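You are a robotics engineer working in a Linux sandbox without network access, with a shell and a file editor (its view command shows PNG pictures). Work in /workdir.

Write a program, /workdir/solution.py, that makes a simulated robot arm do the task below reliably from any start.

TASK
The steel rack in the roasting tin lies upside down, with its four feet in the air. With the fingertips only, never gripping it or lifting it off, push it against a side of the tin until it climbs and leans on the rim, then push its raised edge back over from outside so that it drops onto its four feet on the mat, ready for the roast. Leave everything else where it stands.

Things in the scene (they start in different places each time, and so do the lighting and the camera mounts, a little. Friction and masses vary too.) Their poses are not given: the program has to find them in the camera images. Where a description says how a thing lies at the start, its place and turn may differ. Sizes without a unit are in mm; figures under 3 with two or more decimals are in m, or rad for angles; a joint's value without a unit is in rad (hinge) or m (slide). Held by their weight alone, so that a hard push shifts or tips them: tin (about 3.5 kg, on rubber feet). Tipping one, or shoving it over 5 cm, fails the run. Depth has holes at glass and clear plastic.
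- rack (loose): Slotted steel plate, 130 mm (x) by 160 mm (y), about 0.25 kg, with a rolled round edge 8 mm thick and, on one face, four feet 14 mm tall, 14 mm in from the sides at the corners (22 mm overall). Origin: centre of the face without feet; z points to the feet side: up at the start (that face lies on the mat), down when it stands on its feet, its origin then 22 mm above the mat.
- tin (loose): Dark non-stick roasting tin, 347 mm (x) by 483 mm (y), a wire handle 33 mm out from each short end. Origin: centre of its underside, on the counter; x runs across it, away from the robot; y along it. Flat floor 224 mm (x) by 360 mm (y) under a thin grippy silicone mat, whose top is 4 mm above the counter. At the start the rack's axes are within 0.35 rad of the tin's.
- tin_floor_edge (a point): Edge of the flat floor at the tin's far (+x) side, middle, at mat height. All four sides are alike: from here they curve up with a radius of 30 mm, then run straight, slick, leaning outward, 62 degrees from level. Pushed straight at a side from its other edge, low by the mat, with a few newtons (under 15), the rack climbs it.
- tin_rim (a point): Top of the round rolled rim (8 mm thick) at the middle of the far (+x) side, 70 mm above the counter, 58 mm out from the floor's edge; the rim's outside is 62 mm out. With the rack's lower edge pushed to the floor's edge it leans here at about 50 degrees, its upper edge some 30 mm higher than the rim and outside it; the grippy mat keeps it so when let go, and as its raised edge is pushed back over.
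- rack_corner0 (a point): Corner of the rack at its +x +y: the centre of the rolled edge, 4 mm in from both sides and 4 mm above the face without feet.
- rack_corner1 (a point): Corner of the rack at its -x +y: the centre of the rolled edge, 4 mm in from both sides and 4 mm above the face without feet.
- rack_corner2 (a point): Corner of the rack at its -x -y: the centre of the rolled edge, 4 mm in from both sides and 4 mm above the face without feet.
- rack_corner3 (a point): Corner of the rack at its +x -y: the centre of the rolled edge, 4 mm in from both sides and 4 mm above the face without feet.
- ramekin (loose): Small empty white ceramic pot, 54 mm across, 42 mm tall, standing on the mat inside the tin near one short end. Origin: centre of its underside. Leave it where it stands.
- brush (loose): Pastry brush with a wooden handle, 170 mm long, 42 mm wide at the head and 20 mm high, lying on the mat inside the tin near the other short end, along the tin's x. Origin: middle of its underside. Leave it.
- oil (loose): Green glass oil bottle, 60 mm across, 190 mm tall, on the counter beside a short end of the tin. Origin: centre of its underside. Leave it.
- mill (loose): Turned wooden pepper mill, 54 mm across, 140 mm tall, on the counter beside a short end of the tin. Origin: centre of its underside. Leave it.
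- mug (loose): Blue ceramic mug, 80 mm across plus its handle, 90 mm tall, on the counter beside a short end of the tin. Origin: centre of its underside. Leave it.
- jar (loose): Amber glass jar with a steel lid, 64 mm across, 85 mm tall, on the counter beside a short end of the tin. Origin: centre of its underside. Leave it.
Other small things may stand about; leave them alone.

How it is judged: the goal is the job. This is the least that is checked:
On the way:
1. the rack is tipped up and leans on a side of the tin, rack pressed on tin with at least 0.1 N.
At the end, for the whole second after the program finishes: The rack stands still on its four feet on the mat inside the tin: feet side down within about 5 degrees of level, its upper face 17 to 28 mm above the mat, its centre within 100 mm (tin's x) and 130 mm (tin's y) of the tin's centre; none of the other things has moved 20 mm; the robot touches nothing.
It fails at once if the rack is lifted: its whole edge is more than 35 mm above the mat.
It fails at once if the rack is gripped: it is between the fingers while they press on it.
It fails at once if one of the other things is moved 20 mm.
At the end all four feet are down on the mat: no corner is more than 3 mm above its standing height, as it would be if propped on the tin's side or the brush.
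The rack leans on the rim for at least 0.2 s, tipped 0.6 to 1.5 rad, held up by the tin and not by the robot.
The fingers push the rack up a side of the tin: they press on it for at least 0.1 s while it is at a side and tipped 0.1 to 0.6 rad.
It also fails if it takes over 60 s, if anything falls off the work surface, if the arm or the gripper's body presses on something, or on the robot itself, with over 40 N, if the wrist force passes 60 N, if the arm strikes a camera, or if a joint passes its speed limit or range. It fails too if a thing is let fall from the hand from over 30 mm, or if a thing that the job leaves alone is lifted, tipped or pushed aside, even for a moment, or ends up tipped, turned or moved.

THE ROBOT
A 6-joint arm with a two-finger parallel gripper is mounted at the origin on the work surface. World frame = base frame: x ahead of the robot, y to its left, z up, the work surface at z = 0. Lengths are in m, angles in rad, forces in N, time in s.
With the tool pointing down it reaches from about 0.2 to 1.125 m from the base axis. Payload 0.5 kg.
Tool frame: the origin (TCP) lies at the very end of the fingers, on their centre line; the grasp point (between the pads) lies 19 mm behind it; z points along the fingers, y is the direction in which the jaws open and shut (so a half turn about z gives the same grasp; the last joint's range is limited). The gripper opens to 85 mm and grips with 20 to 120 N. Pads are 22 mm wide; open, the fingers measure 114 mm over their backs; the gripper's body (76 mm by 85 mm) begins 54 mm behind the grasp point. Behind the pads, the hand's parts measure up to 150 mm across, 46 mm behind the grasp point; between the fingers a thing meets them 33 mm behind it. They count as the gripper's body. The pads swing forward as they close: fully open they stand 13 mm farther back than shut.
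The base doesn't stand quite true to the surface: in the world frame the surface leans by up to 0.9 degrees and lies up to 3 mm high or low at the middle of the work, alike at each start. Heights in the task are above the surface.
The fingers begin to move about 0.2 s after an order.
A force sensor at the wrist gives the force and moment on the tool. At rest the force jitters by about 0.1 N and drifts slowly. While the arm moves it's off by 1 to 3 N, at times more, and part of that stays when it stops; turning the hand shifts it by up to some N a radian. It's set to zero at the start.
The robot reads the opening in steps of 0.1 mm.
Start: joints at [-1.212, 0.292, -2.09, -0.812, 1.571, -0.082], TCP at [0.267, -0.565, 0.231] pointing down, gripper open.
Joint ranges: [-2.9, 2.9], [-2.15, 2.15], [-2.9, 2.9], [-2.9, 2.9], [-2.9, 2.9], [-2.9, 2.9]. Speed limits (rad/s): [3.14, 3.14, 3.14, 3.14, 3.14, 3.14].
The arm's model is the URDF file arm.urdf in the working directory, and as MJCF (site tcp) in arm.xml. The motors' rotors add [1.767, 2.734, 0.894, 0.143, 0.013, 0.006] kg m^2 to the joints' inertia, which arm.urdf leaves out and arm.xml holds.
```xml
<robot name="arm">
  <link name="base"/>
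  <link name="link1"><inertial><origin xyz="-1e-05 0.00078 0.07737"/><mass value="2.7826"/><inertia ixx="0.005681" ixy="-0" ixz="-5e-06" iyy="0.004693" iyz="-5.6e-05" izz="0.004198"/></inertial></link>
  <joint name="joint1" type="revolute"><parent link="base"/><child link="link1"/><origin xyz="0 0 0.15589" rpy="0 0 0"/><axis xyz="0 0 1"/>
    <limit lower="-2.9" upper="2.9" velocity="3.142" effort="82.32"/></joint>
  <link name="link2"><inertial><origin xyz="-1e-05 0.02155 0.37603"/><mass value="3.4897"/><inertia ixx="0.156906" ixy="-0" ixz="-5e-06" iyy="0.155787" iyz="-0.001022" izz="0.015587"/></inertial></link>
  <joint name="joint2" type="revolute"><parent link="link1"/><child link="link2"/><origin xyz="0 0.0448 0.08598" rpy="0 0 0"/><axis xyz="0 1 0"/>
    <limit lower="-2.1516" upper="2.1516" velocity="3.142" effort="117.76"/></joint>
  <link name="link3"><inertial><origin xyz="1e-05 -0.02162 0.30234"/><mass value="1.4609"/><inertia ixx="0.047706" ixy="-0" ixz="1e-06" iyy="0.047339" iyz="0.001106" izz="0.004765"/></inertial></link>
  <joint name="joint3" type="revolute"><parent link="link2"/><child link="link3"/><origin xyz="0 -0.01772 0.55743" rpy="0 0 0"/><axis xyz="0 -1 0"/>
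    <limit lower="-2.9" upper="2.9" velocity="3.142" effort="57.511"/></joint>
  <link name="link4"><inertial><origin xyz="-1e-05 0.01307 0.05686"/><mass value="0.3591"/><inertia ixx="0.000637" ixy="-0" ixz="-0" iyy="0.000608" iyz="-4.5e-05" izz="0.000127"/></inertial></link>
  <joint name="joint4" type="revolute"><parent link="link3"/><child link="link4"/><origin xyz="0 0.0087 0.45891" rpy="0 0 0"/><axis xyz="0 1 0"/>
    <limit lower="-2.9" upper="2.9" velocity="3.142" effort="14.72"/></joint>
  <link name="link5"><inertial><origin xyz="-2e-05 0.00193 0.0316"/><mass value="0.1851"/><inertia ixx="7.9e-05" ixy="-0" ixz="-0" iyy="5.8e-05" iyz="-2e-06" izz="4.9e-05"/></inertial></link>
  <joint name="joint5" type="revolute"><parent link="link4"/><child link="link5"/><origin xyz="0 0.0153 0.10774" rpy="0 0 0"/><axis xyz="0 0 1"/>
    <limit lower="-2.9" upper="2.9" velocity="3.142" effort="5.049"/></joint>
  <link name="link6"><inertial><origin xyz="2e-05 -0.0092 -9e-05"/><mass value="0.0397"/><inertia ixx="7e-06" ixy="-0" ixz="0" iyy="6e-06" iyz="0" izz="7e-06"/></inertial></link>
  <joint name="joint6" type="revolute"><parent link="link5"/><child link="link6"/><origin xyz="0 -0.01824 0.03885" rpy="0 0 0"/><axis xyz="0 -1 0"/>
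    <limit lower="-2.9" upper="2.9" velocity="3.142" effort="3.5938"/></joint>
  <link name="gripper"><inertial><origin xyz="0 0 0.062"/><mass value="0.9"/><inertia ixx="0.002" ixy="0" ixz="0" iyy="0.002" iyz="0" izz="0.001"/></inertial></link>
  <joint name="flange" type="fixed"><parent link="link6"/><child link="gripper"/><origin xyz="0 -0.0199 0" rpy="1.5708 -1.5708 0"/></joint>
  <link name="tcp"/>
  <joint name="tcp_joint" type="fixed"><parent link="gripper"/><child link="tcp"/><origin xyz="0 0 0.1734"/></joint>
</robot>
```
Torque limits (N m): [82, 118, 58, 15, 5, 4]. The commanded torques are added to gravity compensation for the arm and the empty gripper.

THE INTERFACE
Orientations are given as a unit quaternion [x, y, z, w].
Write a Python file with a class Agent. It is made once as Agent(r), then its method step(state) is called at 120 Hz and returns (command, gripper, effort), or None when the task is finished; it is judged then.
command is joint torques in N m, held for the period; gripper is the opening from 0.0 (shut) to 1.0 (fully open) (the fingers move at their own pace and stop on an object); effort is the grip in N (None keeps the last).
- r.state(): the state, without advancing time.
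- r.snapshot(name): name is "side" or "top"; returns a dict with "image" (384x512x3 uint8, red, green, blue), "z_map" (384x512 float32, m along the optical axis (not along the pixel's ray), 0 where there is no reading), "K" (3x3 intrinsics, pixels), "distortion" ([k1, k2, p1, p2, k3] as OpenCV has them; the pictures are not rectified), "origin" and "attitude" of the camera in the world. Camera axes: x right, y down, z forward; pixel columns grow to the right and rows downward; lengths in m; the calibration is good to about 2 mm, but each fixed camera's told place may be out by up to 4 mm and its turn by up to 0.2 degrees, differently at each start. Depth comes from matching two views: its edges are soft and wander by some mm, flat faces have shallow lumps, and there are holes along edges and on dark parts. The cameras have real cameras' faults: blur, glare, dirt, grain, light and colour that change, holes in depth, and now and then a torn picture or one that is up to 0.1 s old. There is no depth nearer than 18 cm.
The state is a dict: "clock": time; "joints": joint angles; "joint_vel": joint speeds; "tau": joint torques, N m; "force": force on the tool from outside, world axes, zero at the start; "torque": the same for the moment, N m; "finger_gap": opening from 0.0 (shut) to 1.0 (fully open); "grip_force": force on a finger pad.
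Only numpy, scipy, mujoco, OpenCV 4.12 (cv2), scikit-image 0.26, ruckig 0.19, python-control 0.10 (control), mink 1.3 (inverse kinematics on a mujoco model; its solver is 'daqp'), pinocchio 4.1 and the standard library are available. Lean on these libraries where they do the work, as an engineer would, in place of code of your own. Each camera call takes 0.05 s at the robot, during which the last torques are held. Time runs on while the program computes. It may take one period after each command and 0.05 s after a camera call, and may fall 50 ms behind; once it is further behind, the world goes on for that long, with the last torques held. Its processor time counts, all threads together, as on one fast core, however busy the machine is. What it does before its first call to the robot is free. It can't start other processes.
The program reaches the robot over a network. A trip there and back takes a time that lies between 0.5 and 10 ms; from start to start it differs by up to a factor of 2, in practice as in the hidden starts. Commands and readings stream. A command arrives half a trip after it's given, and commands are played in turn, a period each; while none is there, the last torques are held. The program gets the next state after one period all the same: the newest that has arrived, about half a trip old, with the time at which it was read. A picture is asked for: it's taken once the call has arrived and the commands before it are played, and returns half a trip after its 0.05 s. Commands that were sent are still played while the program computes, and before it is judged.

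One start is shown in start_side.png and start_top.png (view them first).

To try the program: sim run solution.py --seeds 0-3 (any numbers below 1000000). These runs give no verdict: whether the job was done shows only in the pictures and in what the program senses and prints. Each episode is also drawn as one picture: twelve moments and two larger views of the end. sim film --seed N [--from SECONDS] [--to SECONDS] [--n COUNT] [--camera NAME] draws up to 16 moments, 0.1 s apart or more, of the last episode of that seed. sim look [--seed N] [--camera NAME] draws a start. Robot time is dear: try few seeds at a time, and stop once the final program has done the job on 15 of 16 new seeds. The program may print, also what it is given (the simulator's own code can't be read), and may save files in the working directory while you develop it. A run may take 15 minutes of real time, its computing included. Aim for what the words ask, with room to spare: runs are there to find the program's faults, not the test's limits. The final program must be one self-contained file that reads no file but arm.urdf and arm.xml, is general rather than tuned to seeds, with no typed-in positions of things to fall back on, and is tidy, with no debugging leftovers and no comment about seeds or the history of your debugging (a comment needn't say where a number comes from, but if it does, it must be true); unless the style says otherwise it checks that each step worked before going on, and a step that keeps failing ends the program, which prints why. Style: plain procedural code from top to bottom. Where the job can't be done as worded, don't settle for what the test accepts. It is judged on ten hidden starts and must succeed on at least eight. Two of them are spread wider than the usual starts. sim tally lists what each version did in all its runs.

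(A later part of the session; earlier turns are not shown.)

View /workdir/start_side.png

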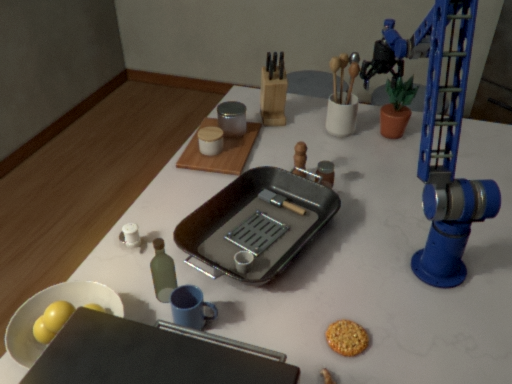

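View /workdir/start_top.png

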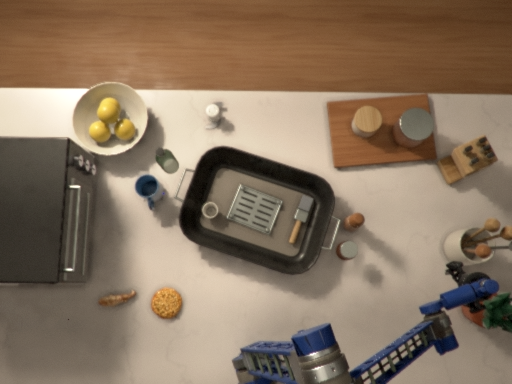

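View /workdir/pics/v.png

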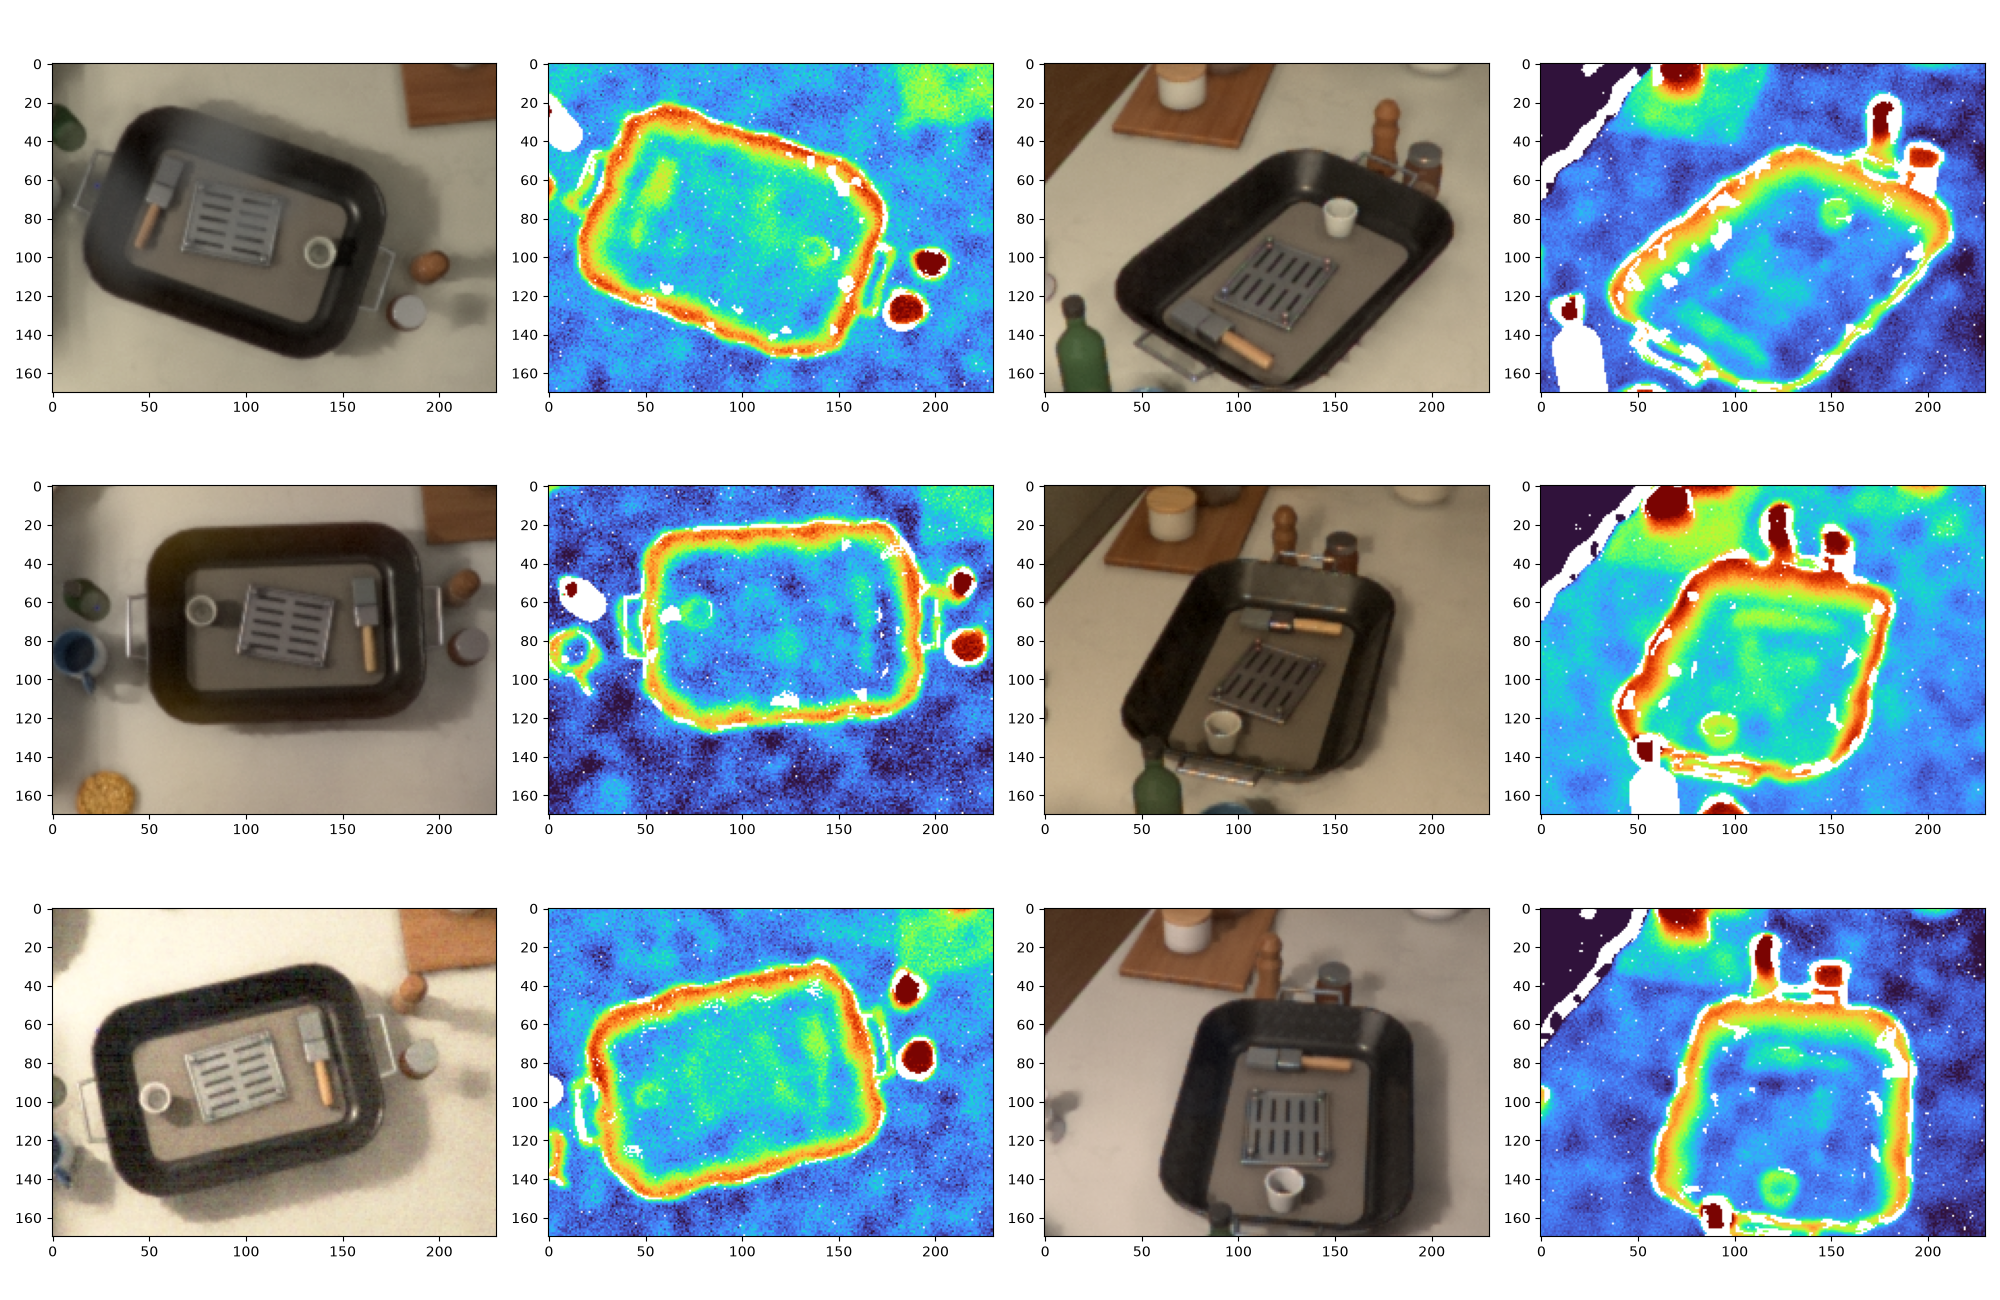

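```bash
cd /workdir; cat > dev/per.py <<'E'
import pickle,glob,numpy as np,cv2,time
from scipy.spatial.transform import Rotation
from scipy.optimize import minimize, least_squares
from scipy.ndimage import map_coordinates
def view(shots):
    s=shots[0]
    rgb=np.median([x['image'] for x in shots],axis=0).astype(np.float32)
    z=np.sort([x['z_map'] for x in shots],axis=0); 
    n=(z>0).sum(0); z=z.sum(0)/np.maximum(n,1)
    Rm=Rotation.from_quat(s['attitude']).as_matrix()
    v,u=np.nonzero(z>0)
    rays=cv2.undistortPoints(np.stack([u,v],1).astype(np.float32)[:,None],s['K'],s['distortion'])[:,0]
    P=(np.c_[rays,np.ones(len(u))]*z[v,u,None])@Rm.T+s['origin']
    return dict(rgb=rgb,grey=np.log(rgb.mean(2)+8),R=Rm,o=s['origin'],K=s['K'],D=s['distortion'],P=P)
def project(V,P):
    c=(P-V['o'])@V['R']; xy=c[...,:2]/c[...,2:]
    r2=(xy**2).sum(-1,keepdims=True);k1,k2,p1,p2,k3=V['D']
    xy=xy*(1+r2*(k1+r2*(k2+r2*k3)))
    return xy*[V['K'][0,0],V['K'][1,1]]+V['K'][:2,2]
def plane(V):
    P=V['P'];P=P[(abs(P[:,2])<.03)&(np.hypot(P[:,0]-.5,P[:,1])<.6)]
    A=np.c_[P[:,0]-.5,P[:,1],np.ones(len(P))];k=np.ones(len(P),bool)
    for t in(.015,.01,.008,.007,.007):
        c=np.linalg.lstsq(A[k],P[k,2],rcond=None)[0];k=abs(A@c-P[:,2])<t
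    return c
if __name__=='__main__':
  np.set_printoptions(precision=2,suppress=True)
  A=[]
  for f in sorted(glob.glob('data/g*.pkl')):
    D=pickle.load(open(f,'rb'))
    a=np.r_[plane(view(D['top'])),plane(view(D['side']))]*1000;A.append(a);print(a)
  print(np.mean(A,0),np.std(A,0))
E
python dev/per.py
```

```text
[13.47 -2.5   0.65 11.4  -0.18 -8.59]
[11.56  0.17 -2.26 13.62 -3.56  1.36]
[16.96 -2.37  0.59 17.46 -2.07  0.65]
[12.99 -3.72 -7.36 13.36 -7.29  2.62]
[12.15 -1.89 -2.24 10.73 -3.19 -0.19]
[13.98 -2.89 -2.94 15.09 -3.04  2.69]
[19.48 -1.93 -0.38 14.28 -3.24 -4.39]
[ 12.44  -3.24 -10.39  19.18  -1.7    3.56]
[13.77 -4.04  1.99 14.37 -4.22  5.33]
[13.76 -2.54 -1.67 12.25 -0.77 -9.16]
[13.44 -1.31 -0.28 12.49 -3.31 -7.02]
[11.41 -6.13 -2.56 12.84 -4.5   3.9 ]
[13.79 -2.7  -2.24 13.92 -3.09 -0.77] [2.21 1.49 3.36 2.32 1.78 4.93]
```

```bash
cd /workdir; cat > dev/per2.py <<'E'
import sys; sys.path.insert(0,'dev')
from per import *
def outline(hx,hy,r,step=.006):
    pts=[];nrm=[]
    for sx,sy in((1,0),(-1,0),(0,1),(0,-1)):
        L=(hy if sx else hx)-r
        t=np.linspace(-L,L,int(2*L/step))
        pts.append(np.c_[np.full_like(t,sx*hx),t] if sx else np.c_[t,np.full_like(t,sy*hy)]);nrm.append(np.tile([sx,sy],(len(t),1)))
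    return np.vstack(pts),np.vstack(nrm)
def frame(c,x,y,yaw):
    n=np.array([-c[0],-c[1],1]);n/=np.linalg.norm(n)
    ex=np.array([np.cos(yaw),np.sin(yaw),0]);ex-=n*(ex@n);ex/=np.linalg.norm(ex)
    return np.array([x,y,c[0]*(x-.5)+c[1]*y+c[2]]),np.c_[ex,np.cross(n,ex),n]
def sample(V,P,key='grey'):
    uv=project(V,P).astype(np.float32);sh=uv.shape[:-1]
    uv=uv.reshape(-1,sh[-1],2)
    o=cv2.remap(V[key],uv[...,0],uv[...,1],cv2.INTER_LINEAR,borderMode=cv2.BORDER_REPLICATE)
    return o.reshape(sh+o.shape[2:])
def coarse(Vs,c):
    res=.008;P=Vs[0]['P'];h=P[:,2]-(c[0]*(P[:,0]-.5)+c[1]*P[:,1]+c[2])
    b=[np.arange(-.1,1.3,res),np.arange(-.9,.9,res)]
    n=np.histogram2d(P[:,0],P[:,1],b)[0];s=np.histogram2d(P[:,0],P[:,1],b,weights=(abs(h-.055)<.025)*1.-(h>.1))[0]
    H=(s/np.maximum(n,1)).astype(np.float32)
    g=np.arange(-40,41)*res;X,Y=np.meshgrid(g,g,indexing='ij');best=(-9,)
    for yaw in np.arange(-np.pi/2,np.pi/2,.05):
        x=abs(X*np.cos(yaw)+Y*np.sin(yaw))-.1735+.08;y=abs(-X*np.sin(yaw)+Y*np.cos(yaw))-.2415+.08
        d=np.hypot(np.maximum(x,0),np.maximum(y,0))-.08
        T=((d<0)&(d>-.026)).astype(np.float32);M=(d<.03)
        T=np.where(M,T-T[M].mean(),0).astype(np.float32)
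        r=cv2.matchTemplate(H,T,cv2.TM_CCORR)/(T**2).sum();i,j=np.unravel_index(r.argmax(),r.shape)
        best=max(best,(r[i,j],b[0][i+40]+res/2,b[1][j+40]+res/2,yaw))
    return best
def fit_edges(V,c,p,hx,hy,r,z,sign,free=False):
    pts,nrm=outline(hx,hy,r);p=np.array(p)
    for w in(.018,.008,.006):
        o,Rm=frame(c,*p);t=np.arange(-w-.003,w+.0031,.0005)
        Q=pts[:,None]+nrm[:,None]*t[:,None];Q=np.concatenate([Q,np.full(Q.shape[:2]+(1,),z)],-1)
        g=sample(V,Q@Rm.T+o,'lin');g=cv2.GaussianBlur(g,(0,0),3,sigmaY=.5);d=sign*np.gradient(g,axis=1)[:,6:-6]
        off=t[6:-6][d.argmax(1)]
        A=np.c_[nrm,nrm[:,1]*pts[:,0]-nrm[:,0]*pts[:,1],abs(nrm)]
        s=least_squares(lambda u:A@u-off,np.zeros(5),loss='cauchy',f_scale=.001,x_scale=.001).x
        p[:2]+=Rm[:2,:2]@s[:2];p[2]+=s[2]
    return p,s[3:],np.mean(abs(A@s-off)<.002)
def load(f):
    D=pickle.load(open(f,'rb'));Vs=[view(D['top']),view(D['side'])]
    for V in Vs:V['lin']=V['rgb'].mean(2)
    c=np.mean([plane(V) for V in Vs],0);c[2]=np.clip(c[2],-.003,.003);return Vs,c
if __name__=='__main__':
  np.set_printoptions(precision=1,suppress=True,linewidth=200);rows=[]
  for f in sorted(glob.glob('data/g*.pkl')):
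    Vs,c=load(f);t=time.process_time();b=coarse(Vs,c);t=time.process_time()-t
    print('%.2f %.2fs'%(b[0],t),np.array(b[1:])*1000,end=' ')
    p0=fit_edges(Vs[0],c,b[1:],.1735,.2415,.09,.066,1)[0];print(p0*1000,end=' | ')
    for V in Vs:
        for a in((.1735,.2415,.09,.066,1),(.112,.18,.03,.004,-1)):
            p,s,q=fit_edges(V,c,p0,*a);print((p-p0)*1000,s*1000,'%.2f'%q,end=' | ')
    print()
    X,Y=np.meshgrid(np.arange(.2,-.2,-.001),np.arange(.25,-.25,-.001),indexing='ij');o,Rm=frame(c,*p0)
    im=[sample(V,np.stack([X,Y,X*0+.008],-1)@Rm.T+o,'rgb') for V in Vs];rows.append(np.hstack([i*110/np.median(i[100:300,100:400]) for i in im]))
  cv2.imwrite('pics/v.png',np.vstack([np.hstack(rows[i:i+2]) for i in range(0,8,2)])[...,::-1].clip(0,255).astype(np.uint8))
E
python dev/per2.py
```

View /workdir/pics/v.png

```text
0.84 0.12s [ 488.    56.  -370.8] [ 485.7   58.1 -340.9] | [ 0.  -0.  -0.1] [0.1 0.4] 0.99 | [-0.8  1.   2.2] [-1.9 -2.2] 0.92 | [-7.  -0.8  3.8] [-0.4  0.7] 0.97 | [-7.2 -0.1  3.3] [-1.8 -1.7] 0.95 | 
0.83 0.17s [536.  136.  329.2] [528.2 131.2 312.3] | [0.  0.  0.1] [-0.4 -0.5] 1.00 | [1.7 0.7 2.5] [-2.2 -2.2] 1.00 | [ 6.6 -8.3  1. ] [-0.7  1.5] 0.99 | [ 7.4 -8.4  1.3] [-1.9 -1.2] 0.92 | 
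0.85 0.17s [ 520.    48.  -270.8] [ 520.1   44.7 -286.8] | [ 0.  -0.   0.2] [-0.3 -0.2] 0.99 | [-0.1  1.5 -1.3] [-1.7 -2.3] 0.88 | [-1.7  4.3  2.9] [0.6 1.4] 0.82 | [-0.8  4.7  1.1] [-1.7 -1.7] 0.92 | 
0.83 0.18s [520.    0.   79.2] [518.4  -3.4  58.9] | [-0.   0.  -0.1] [-0.2 -0.6] 1.00 | [  0.9 -14.   -1.8] [-1.8  0.4] 0.89 | [ 1.  -7.3 -2.1] [0.5 0.8] 0.91 | [ 1.2 -9.  -2.1] [-1.1  0.1] 0.77 | 
0.84 0.19s [488.    0.  -20.8] [489.4   0.  -19.8] | [-0.  0. -0.] [-0.9 -1.2] 0.97 | [-0.1 -9.1  0.3] [-2.2  6. ] 0.98 | [-1.5 -0.4  3.2] [-0.6  5.4] 0.93 | [-1.4 -1.2  3.7] [-2.  -4.1] 0.83 | 
0.86 0.18s [ 528.   -16.  -170.8] [ 526.9  -13.9 -152.3] | [ 0.  -0.   0.1] [-0.6 -0.4] 1.00 | [ 0.9  1.3 -1. ] [-2.1 -2.6] 0.97 | [ 0.6 -1.6  4. ] [-0.4 -1.6] 0.86 | [1.9 0.8 3.4] [-1.8  0.2] 0.84 | 
0.85 0.16s [ 520.    64.  -220.8] [ 519.1   63.3 -191.4] | [0.  0.1 0.3] [-0.5 -0.6] 0.98 | [-0.4  1.6  0.4] [-1.8 -2.3] 0.97 | [-1.3  1.   1.6] [-0.   2.3] 0.98 | [-2.  -1.5  0.7] [-1.6  2.3] 0.88 | 
0.84 0.19s [ 512.    88.  -120.8] [511.6  87.2 -88.4] | [ 0.   0.  -0.1] [-0.2 -0. ] 0.99 | [-1.5  0.9  0.5] [-1.6 -1.8] 0.97 | [ 2.  -2.3 -1.1] [0.8 3.4] 1.00 | [ 1.2 -1.3 -0.7] [-1.  -0.9] 0.87 | 
0.84 0.17s [ 512.    72.  -170.8] [ 507.2   70.4 -199.4] | [-0.  -0.  -0.2] [-0.6 -1.6] 0.99 | [-0.5  2.3 -0.3] [-1.9 -2.4] 0.96 | [-1.6  1.1  1. ] [-0.4  1.6] 0.99 | [-2.3 -0.8  1.6] [-1.7  1. ] 0.86 | 
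0.87 0.18s [488.   64.  229.2] [486.9  61.8 202.3] | [-0.   0.   0.1] [-0.2  0.3] 0.99 | [ 0.6  1.4 -1.2] [-1.8 -1.8] 0.92 | [-3.8  6.9  3.1] [-1.4  0.3] 0.90 | [-2.7  2.4  4.5] [-2.4  1.9] 0.87 | 
0.87 0.16s [ 496.    -8.  -220.8] [ 495.4   -9.4 -246.3] | [0.  0.  0.1] [-0.4 -0.7] 0.97 | [-0.2  2.  -0.7] [-1.9 -2.1] 0.97 | [-2.2  4.7  1.6] [-0.3  1.8] 0.95 | [-2.3  5.   2.7] [-1.9 -3.1] 0.86 | 
0.86 0.17s [ 472.   -88.  -320.8] [ 467.3  -92.4 -328.2] | [-0.  -0.   0.1] [-0.8 -1.4] 0.99 | [ 0.7  2.6 -0.7] [-2.1 -2.6] 0.94 | [-2.4  6.4 -4.6] [5.7 1.8] 0.85 | [ 8.8 -1.7 -0.8] [-1.4  0.6] 0.81 |
```

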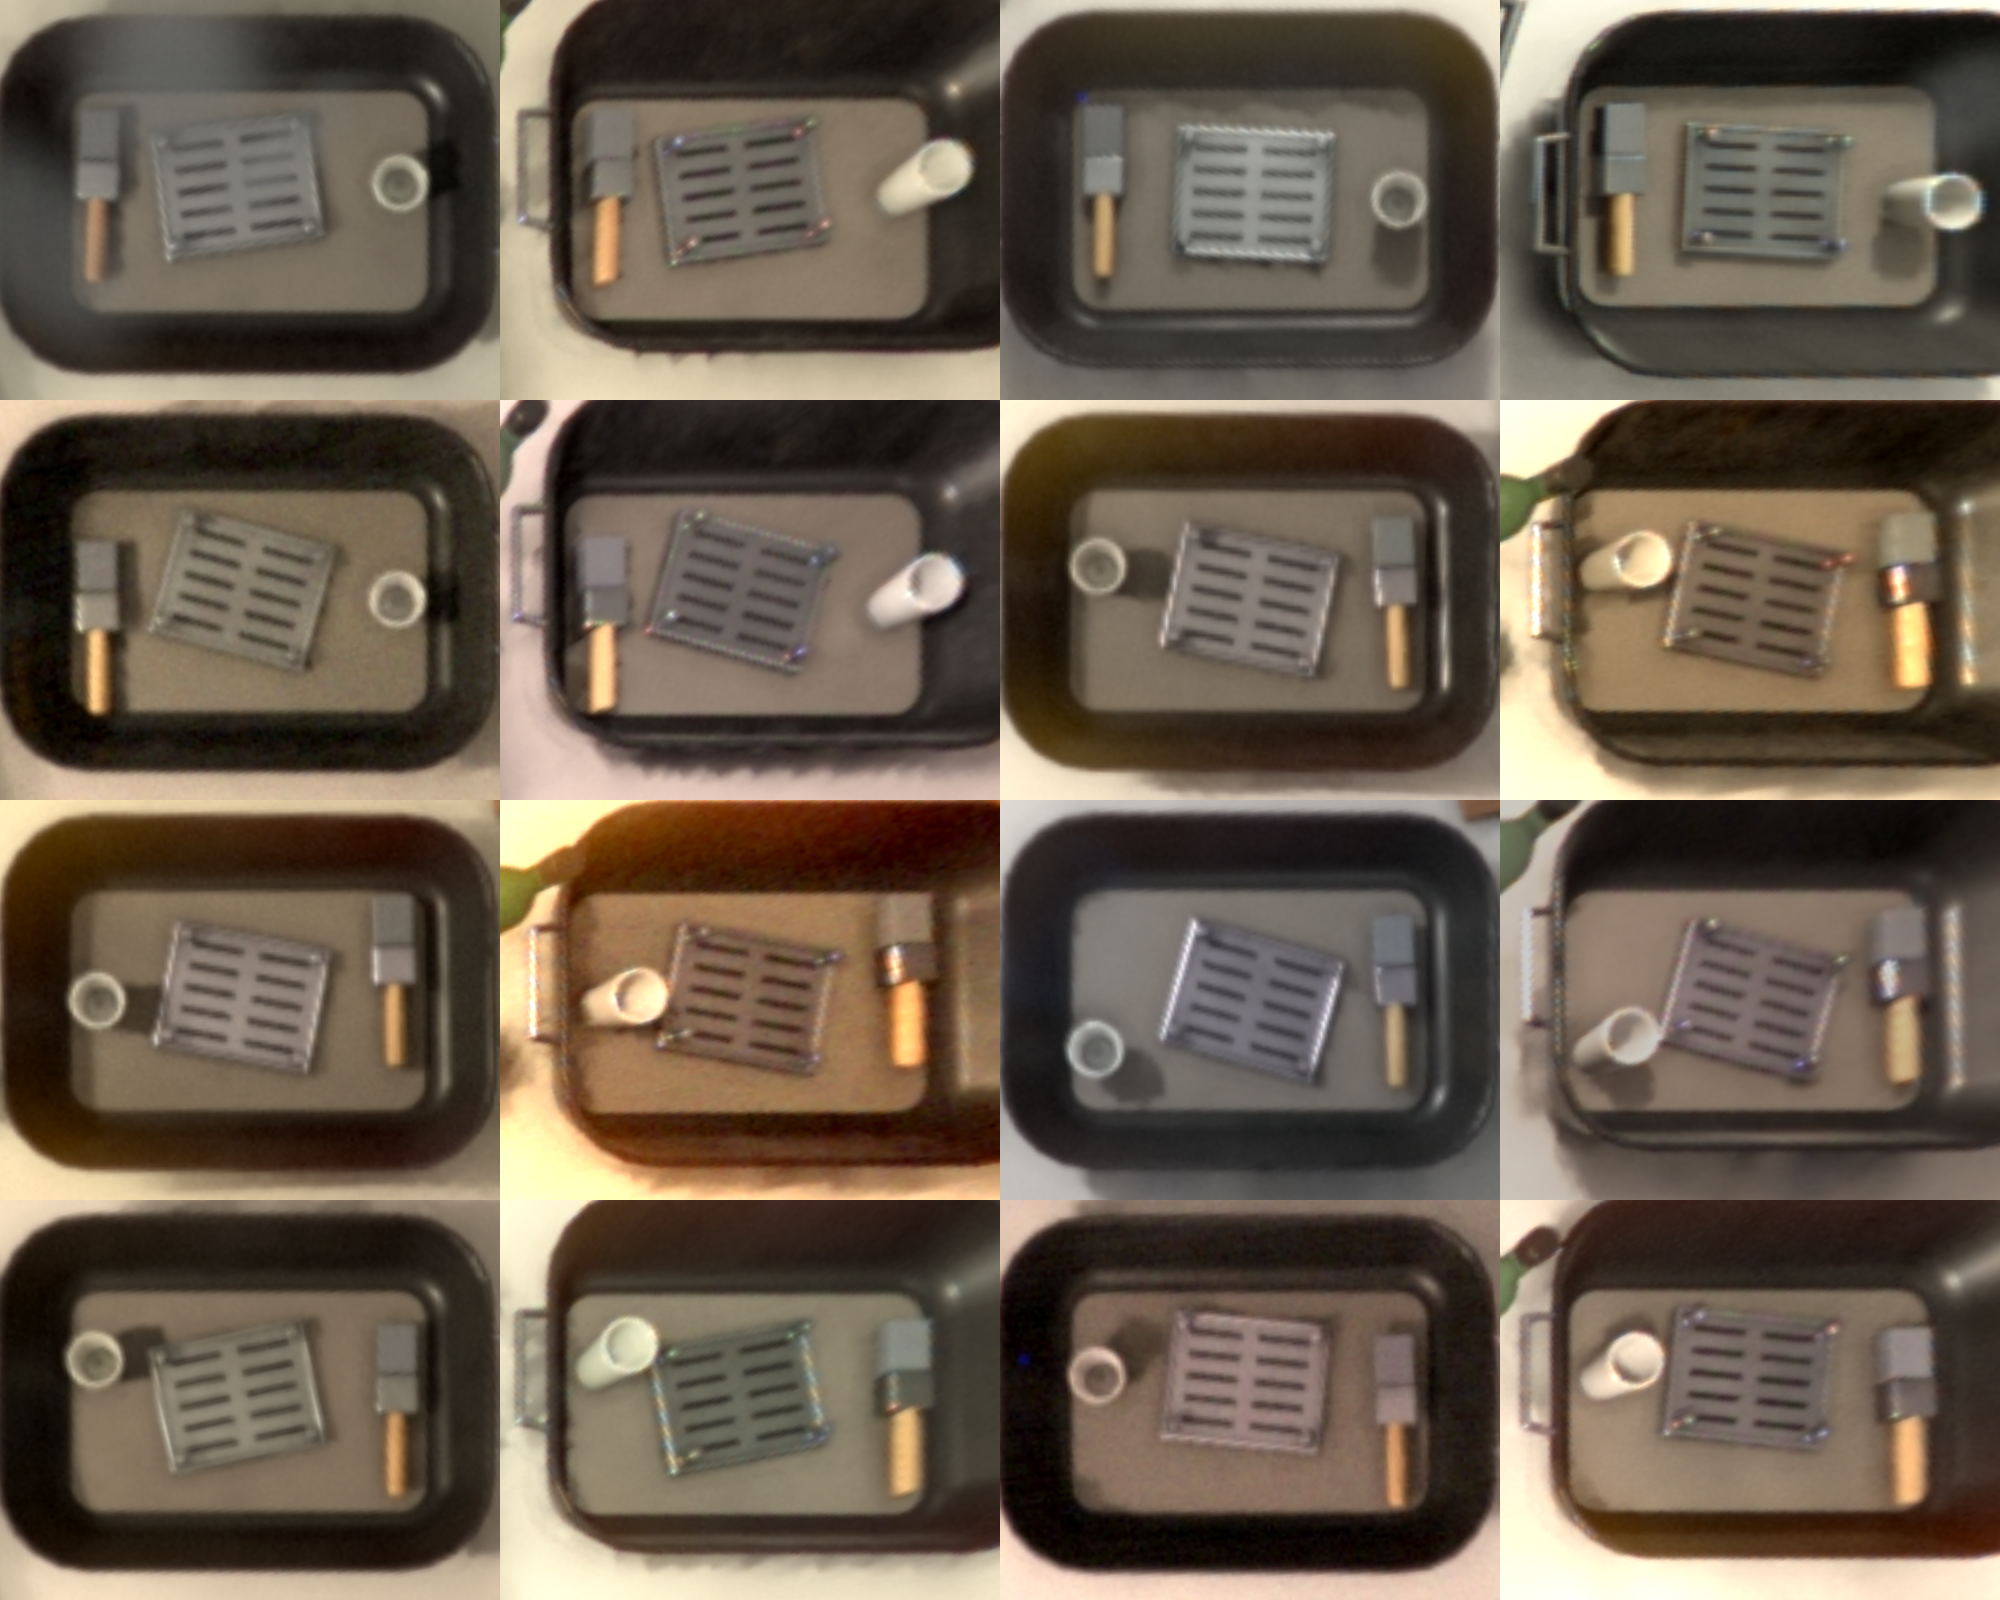

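```bash
cd /workdir; cat > dev/per3.py <<'E'
import sys; sys.path.insert(0,'dev')
from per2 import *
from scipy.special import erf
gx,gy=np.meshgrid(np.arange(-.054,.0541,.002),np.arange(-.066,.0661,.002),indexing='ij')
def tmpl(X,Y,pitch=.022,y0=.034,L=.025):
    return -sum(np.exp(-.5*((X-k*pitch)/.0035)**2) for k in range(-2,3))*.5*(1+erf((L-abs(abs(Y)-y0))/.004))
def hp(a): return a-cv2.GaussianBlur(a,(0,0),4)
T=hp(tmpl(gx,gy));T-=T.mean();T/=np.linalg.norm(T)
def pts(p,X,Y,z): 
    c,s=np.cos(p[2]),np.sin(p[2]);return np.stack([p[0]+c*X-s*Y,p[1]+s*X+c*Y,X*0+z],-1)
np.set_printoptions(precision=1,suppress=True,linewidth=200);acc=[[],[]]
for f in sorted(glob.glob('data/g*.pkl')):
    Vs,c=load(f);b=coarse(Vs,c);p0=fit_edges(Vs[0],c,b[1:],.1735,.2415,.09,.066,1)[0]
    for k,V in enumerate(Vs):
        o,Rm=frame(c,*fit_edges(V,c,p0,.1735,.2415,.09,.066,1)[0]);best=(-1,)
        X,Y=np.meshgrid(np.arange(-60,61)*.002,np.arange(-70,71)*.002,indexing='ij')
        for yaw in np.arange(-.6,.6,.05):
            I=hp(sample(V,pts((0,0,yaw),X,Y,.010)@Rm.T+o));r=cv2.matchTemplate(I,T.astype('f4'),cv2.TM_CCOEFF_NORMED);i,j=np.unravel_index(r.argmax(),r.shape)
            best=max(best,(r[i,j],*pts((0,0,yaw),X[i+27,j+33],Y[i+27,j+33],0)[:2],yaw))
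        def cost(p):
            I=hp(sample(V,pts(p,gx,gy,.010)@Rm.T+o));I-=I.mean();return -(I*T).sum()/np.linalg.norm(I)
        x=np.array(best[1:]);s=minimize(cost,x,method='Nelder-Mead',options=dict(initial_simplex=np.vstack([x,x+np.diag([.002,.002,.03])]),xatol=2e-4))
        print('%.2f'%s.fun,s.x*1000,end=' | ')
        X,Y=np.meshgrid(np.arange(-100,101)*.001,np.arange(-100,101)*.001,indexing='ij');I=sample(V,pts(s.x,X,Y,.010)@Rm.T+o);acc[k].append(I-I.mean())
    print()
import matplotlib; matplotlib.use('Agg'); import matplotlib.pyplot as plt
fig,ax=plt.subplots(1,3,figsize=(21,7))
for k in(0,1):ax[k].imshow(np.mean(acc[k],0),cmap='gray',extent=(-100.5,100.5,100.5,-100.5))
A=np.mean(acc[0],0);ax[2].plot(np.arange(-100,101),A[:,120:150].mean(1));ax[2].plot(np.arange(-100,101),A[[78,100,122]].mean(0));ax[2].grid()
plt.tight_layout();plt.savefig('pics/v.png')
E
python dev/per3.py
cat > dev/mech.py <<'E'
import mujoco,numpy as np,itertools,sys
from scipy.spatial.transform import Rotation as R
def model(mm,mw,mf,rack):
    g='';pts=[(.112+.03*np.sin(a),.004+.03*(1-np.cos(a))) for a in np.linspace(0,np.radians(62),7)]+[(.1632,.0664)]
    for (a,b),(c,d) in zip(pts,pts[1:]):
        t=np.arctan2(d-b,c-a);L=np.hypot(c-a,d-b)/2
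        g+=f'<geom type="box" size="{L} .2 .002" pos="{(a+c)/2+.002*np.sin(t)} 0 {(b+d)/2-.002*np.cos(t)}" euler="0 {-t} 0" friction="{mw}" priority="1"/>'
    g+=f'<geom type="capsule" size=".004" fromto=".168 -.2 .066 .168 .2 .066" friction="{mw}" priority="1"/>'
    e=''.join(f'<geom type="capsule" size=".004" fromto="{a} {b} .004 {c} {d} .004" mass=".02"/>' for a,b,c,d in[(.061,.076,-.061,.076),(.061,-.076,-.061,-.076),(.061,.076,.061,-.076),(-.061,.076,-.061,-.076)])
    e+=''.join(f'<geom type="capsule" size=".004" fromto="{a*.051} {b*.066} .006 {a*.051} {b*.066} .018" mass=".004"/>' for a in(1,-1) for b in(1,-1))
    return mujoco.MjModel.from_xml_string(f'''<mujoco><compiler angle="radian"/><option timestep=".001" cone="elliptic" impratio="10" integrator="implicitfast"/><default><geom solref=".005 1"/></default><worldbody>
<geom type="box" size=".112 .2 .01" pos="0 0 -.006" friction="{mm}" priority="1"/>{g}
<body pos="{rack[0]} {rack[1]} .004" euler="0 0 {rack[2]}"><freejoint/>{e}<geom type="box" size=".061 .076 .003" pos="0 0 .004" mass=".15"/></body>
<body gravcomp="1"><joint type="slide" axis="1 0 0" damping="150"/><joint type="slide" axis="0 1 0" damping="80"/><joint type="slide" axis="0 0 1" damping="150"/><geom type="box" size=".011 .007 .03" pos="-.011 0 .03" mass="2" friction="{mf}" priority="2"/></body></worldbody></mujoco>''')
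def run(mm,mw,mf,rack,steer=1,off=0,ey=0,ex=0,h=.0015):
    m=model(mm,mw,mf,rack);d=mujoco.MjData(m);x,y,th=rack
    u=np.array([np.cos(th),np.sin(th),0]);v=np.array([-u[1],u[0],0]);c=np.array([x,y+ey,.004+h])-.065*u+off*th*v
    cur=c-.01*u;d.qpos[7:]=cur;log=dict(F=0,ymax=0)
    def go(p,sp=.05):
        nonlocal cur
        n=int(np.linalg.norm(p-cur)/sp*1000)+1
        for i in range(n):
            f=np.array([4000,1500,4000])*(cur+(p-cur)*i/n-d.qpos[7:]);d.qfrc_applied[6:]=f+np.array([150,80,150])*(p-cur)/n*1000;mujoco.mj_step(m,d)
            if i%20==0:
                log['F']=max(log['F'],np.linalg.norm(d.qfrc_constraint[6:]));M=d.xmat[1].reshape(3,3);log['ymax']=max(log['ymax'],abs(d.qpos[1])+.065*abs(M[1,0])+.08*abs(M[1,1]))
        cur=np.array(p)
    def wait(t): d.qfrc_applied[6:]=0;mujoco.mj_step(m,d,int(t*1000))
    def st():
        M=d.xmat[1].reshape(3,3);return np.round([d.qpos[0]*1e3,d.qpos[1]*1e3,d.qpos[2]*1e3,np.degrees(np.arccos(M[2,2])),np.degrees(np.arctan2(-M[0,1],M[1,1]))]).astype(int)
    go(c);yg=c[1]+steer*(y+ey+off*th-c[1]) if steer<=1 else ey+off*th+y*(2-steer)
    go(np.array([.01,yg,c[2]]));s0=st();go(np.array([.106+ex,yg,c[2]]));go(cur-[.02,0,0]);wait(.3);s1=st()
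    P=np.array([.110,d.qpos[1],.008]);arc=lambda a:P+[.122*np.cos(a)+.004,0,.122*np.sin(a)-.024+.012*(a-.87)]
    cur=arc(.87)+[.015,0,-.005];d.qpos[7:]=cur
    for a in np.linspace(.87,1.85,12):go(arc(a))
    wait(1);return s0,s1,st(),round(log['F'],1),round(log['ymax']*1e3)
if __name__=='__main__':
  for mm,mw,mf in((.9,.15,1),(.6,.3,1),(1.2,.3,.7)):
    for rack in((0,.015,.35),(0,-.015,.35),(.02,0,.35),(0,.01,0)):
        for steer,off in((0,0),(1,0),(2,0)):
            print(mm,mw,mf,rack,steer,off,*run(mm,mw,mf,rack,steer,off))
E
python dev/mech.py
```

View /workdir/pics/v.png

```text
-0.93 [ 15.1  13.1 136.5] | -0.94 [ 15.6  12.7 137.1] | 
-0.97 [  5.7  -2.8 -52.7] | -0.93 [  4.9  -1.  -54.4] | 
-0.98 [  10.7    8.1 -269.4] | -0.94 [  11.6    7.2 -265.3] | 
-0.97 [   0.2   -0.4 -204.9] | -0.94 [  -0.3    3.2 -203.6] | 
-0.98 [   2.8    7.2 -186.4] | -0.93 [   2.6    3.7 -185.2] | 
-0.97 [  -0.6   -3.2 -273.6] | -0.94 [  -0.6    1.6 -271.8] | 
-0.98 [  4.1  12.  190.6] | -0.94 [  4.3  12.4 189.8] | 
-0.98 [  19.1    4.5 -102.9] | -0.95 [  19.4    4.4 -101.9] | 
-0.98 [   0.7   -7.8 -199. ] | -0.95 [   0.9   -9.1 -196.6] | 
-0.97 [11.9  2.5 75.7] | -0.96 [11.2  2.7 75.6] | 
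-0.98 [  8.8 -10.1 203.9] | -0.90 [  9.2 -10.7 203.3] | 
-0.98 [   0.9   15.  -223.1] | -0.94 [  13.9   12.7 -216.2] | 
0.9 0.15 1 (0, 0.015, 0.35) 0 0 [46 53 18 13 48] [30 88  5  1 70] [30 88  5  1 70] 19.3 177
0.9 0.15 1 (0, 0.015, 0.35) 1 0 [47 74 18 14 53] [ 29 107   5   1  73] [ 29 107   5   1  73] 17.4 192
0.9 0.15 1 (0, 0.015, 0.35) 2 0 [47 59 18 14 50] [30 94  5  1 71] [30 94  5  1 71] 19.0 181
0.9 0.15 1 (0, -0.015, 0.35) 0 0 [46 23 18 13 48] [30 58  5  1 70] [30 58  5  1 70] 19.3 147
0.9 0.15 1 (0, -0.015, 0.35) 1 0 [47 44 18 14 53] [29 77  5  1 73] [29 77  5  1 73] 17.4 162
0.9 0.15 1 (0, -0.015, 0.35) 2 0 [54 52 24 18 50] [31 93  5  1 75] [31 93  5  1 75] 20.9 176
0.9 0.15 1 (0.02, 0, 0.35) 0 0 [53 30 23 18 44] [31 77  5  1 74] [31 77  5  1 74] 18.1 162
0.9 0.15 1 (0.02, 0, 0.35) 1 0 [42 63 14 10 57] [28 90  4  0 74] [28 90  4  0 74] 18.5 175
0.9 0.15 1 (0.02, 0, 0.35) 2 0 [42 63 14 10 57] [28 90  4  0 74] [28 90  4  0 74] 18.5 175
0.9 0.15 1 (0, 0.01, 0) 0 0 [74 10 11  6  0] [151  10  52  50   0] [                  23                   -5                    4
 -9223372036854775808                   15] 85.8 99
0.9 0.15 1 (0, 0.01, 0) 1 0 [74 10 11  6  0] [151  10  52  50   0] [                  23                   -5                    4
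 -9223372036854775808                   15] 85.8 99
0.9 0.15 1 (0, 0.01, 0) 2 0 [74  1 11  6  0] [151   0  52  50   0] [ 23 -14   4   0  15] 85.4 108
0.6 0.3 1 (0, 0.015, 0.35) 0 0 [67 24 26 20 27] [137  12  46  39   3] [-11  10  26 180   0] 22.2 125
0.6 0.3 1 (0, 0.015, 0.35) 1 0 [74 21 14 10  4] [151  16  52  50   0] [10  9  4  0 11] 36.8 127
0.6 0.3 1 (0, 0.015, 0.35) 2 0 [70 23 24 18 19] [151   4  52  50   0] [ 10  11   4   0 -11] 36.8 126
0.6 0.3 1 (0, -0.015, 0.35) 0 0 [67 -6 26 20 27] [137 -18  46  39   3] [-11 -20  26 180   0] 22.2 112
0.6 0.3 1 (0, -0.015, 0.35) 1 0 [74 -9 14 10  4] [151 -14  52  50   0] [ 10 -21   4   0  11] 36.8 112
0.6 0.3 1 (0, -0.015, 0.35) 2 0 [74  0 11  6  0] [151   0  52  50   0] [                  10                    7                    4
 -9223372036854775808                  -11] 37.0 112
0.6 0.3 1 (0.02, 0, 0.35) 0 0 [72 -3 23 17 16] [151 -20  52  50   0] [ 10 -13   4   0 -11] 36.9 106
0.6 0.3 1 (0.02, 0, 0.35) 1 0 [74  1 11  6  0] [151   0  52  50   0] [10 -6  4  0 11] 36.6 107
0.6 0.3 1 (0.02, 0, 0.35) 2 0 [74  1 11  6  0] [151   0  52  50   0] [10 -6  4  0 11] 36.6 107
0.6 0.3 1 (0, 0.01, 0) 0 0 [74 10 10  6  0] [151  10  52  50   0] [10  3  4  0 11] 36.5 96
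0.6 0.3 1 (0, 0.01, 0) 1 0 [74 10 10  6  0] [151  10  52  50   0] [10  3  4  0 11] 36.5 96
0.6 0.3 1 (0, 0.01, 0) 2 0 [74  1 11  6  0] [151   1  52  50   0] [ 10   8   4   0 -11] 37.1 99
1.2 0.3 0.7 (0, 0.015, 0.35) 0 0 [48 52 18 13 45] [45 89 13  7 67] [45 90 13  7 68] 20.1 180
1.2 0.3 0.7 (0, 0.015, 0.35) 1 0 [52 68 22 17 48] [ 41 126   6   1  82] [ 41 126   5   1  82] 19.3 201
1.2 0.3 0.7 (0, 0.015, 0.35) 2 0 [51 55 21 16 45] [49 95 16  9 68] [48 97 15  8 69] 23.8 185
1.2 0.3 0.7 (0, -0.015, 0.35) 0 0 [48 22 18 13 45] [45 59 13  7 67] [45 60 13  7 68] 20.1 150
1.2 0.3 0.7 (0, -0.015, 0.35) 1 0 [52 38 22 17 48] [41 96  6  1 82] [41 96  5  1 82] 19.3 171
1.2 0.3 0.7 (0, -0.015, 0.35) 2 0 [68 28 26 21 26] [98 80 41 22 53] [74 80 37 25 53] 117.1 179
1.2 0.3 0.7 (0.02, 0, 0.35) 0 0 [55 28 23 18 40] [56 72 23 12 65] [56 72 23 14 65] 20.9 164
1.2 0.3 0.7 (0.02, 0, 0.35) 1 0 [48 57 19 15 53] [41 92  8  3 73] [41 92  8  3 73] 19.5 177
1.2 0.3 0.7 (0.02, 0, 0.35) 2 0 [48 57 19 15 53] [41 92  8  3 73] [41 92  8  3 73] 19.5 177
1.2 0.3 0.7 (0, 0.01, 0) 0 0 [74  9 10  6  0] [151  10  52  50   0] [                  11                  -11                   26
 -9223372036854775808                   13] 304.6 107
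1.2 0.3 0.7 (0, 0.01, 0) 1 0 [74  9 10  6  0] [151  10  52  50   0] [                  11                  -11                   26
 -9223372036854775808                   13] 304.6 107
1.2 0.3 0.7 (0, 0.01, 0) 2 0 [74  2 10  6  0] [151   2  52  50   0] [                   8                   20                   26
 -9223372036854775808                  -12] 304.0 112
/workdir/dev/mech.py:29: RuntimeWarning: invalid value encountered in arccos
  M=d.xmat[1].reshape(3,3);return np.round([d.qpos[0]*1e3,d.qpos[1]*1e3,d.qpos[2]*1e3,np.degrees(np.arccos(M[2,2])),np.degrees(np.arctan2(-M[0,1],M[1,1]))]).astype(int)
/workdir/dev/mech.py:29: RuntimeWarning: invalid value encountered in cast
  M=d.xmat[1].reshape(3,3);return np.round([d.qpos[0]*1e3,d.qpos[1]*1e3,d.qpos[2]*1e3,np.degrees(np.arccos(M[2,2])),np.degrees(np.arctan2(-M[0,1],M[1,1]))]).astype(int)
```

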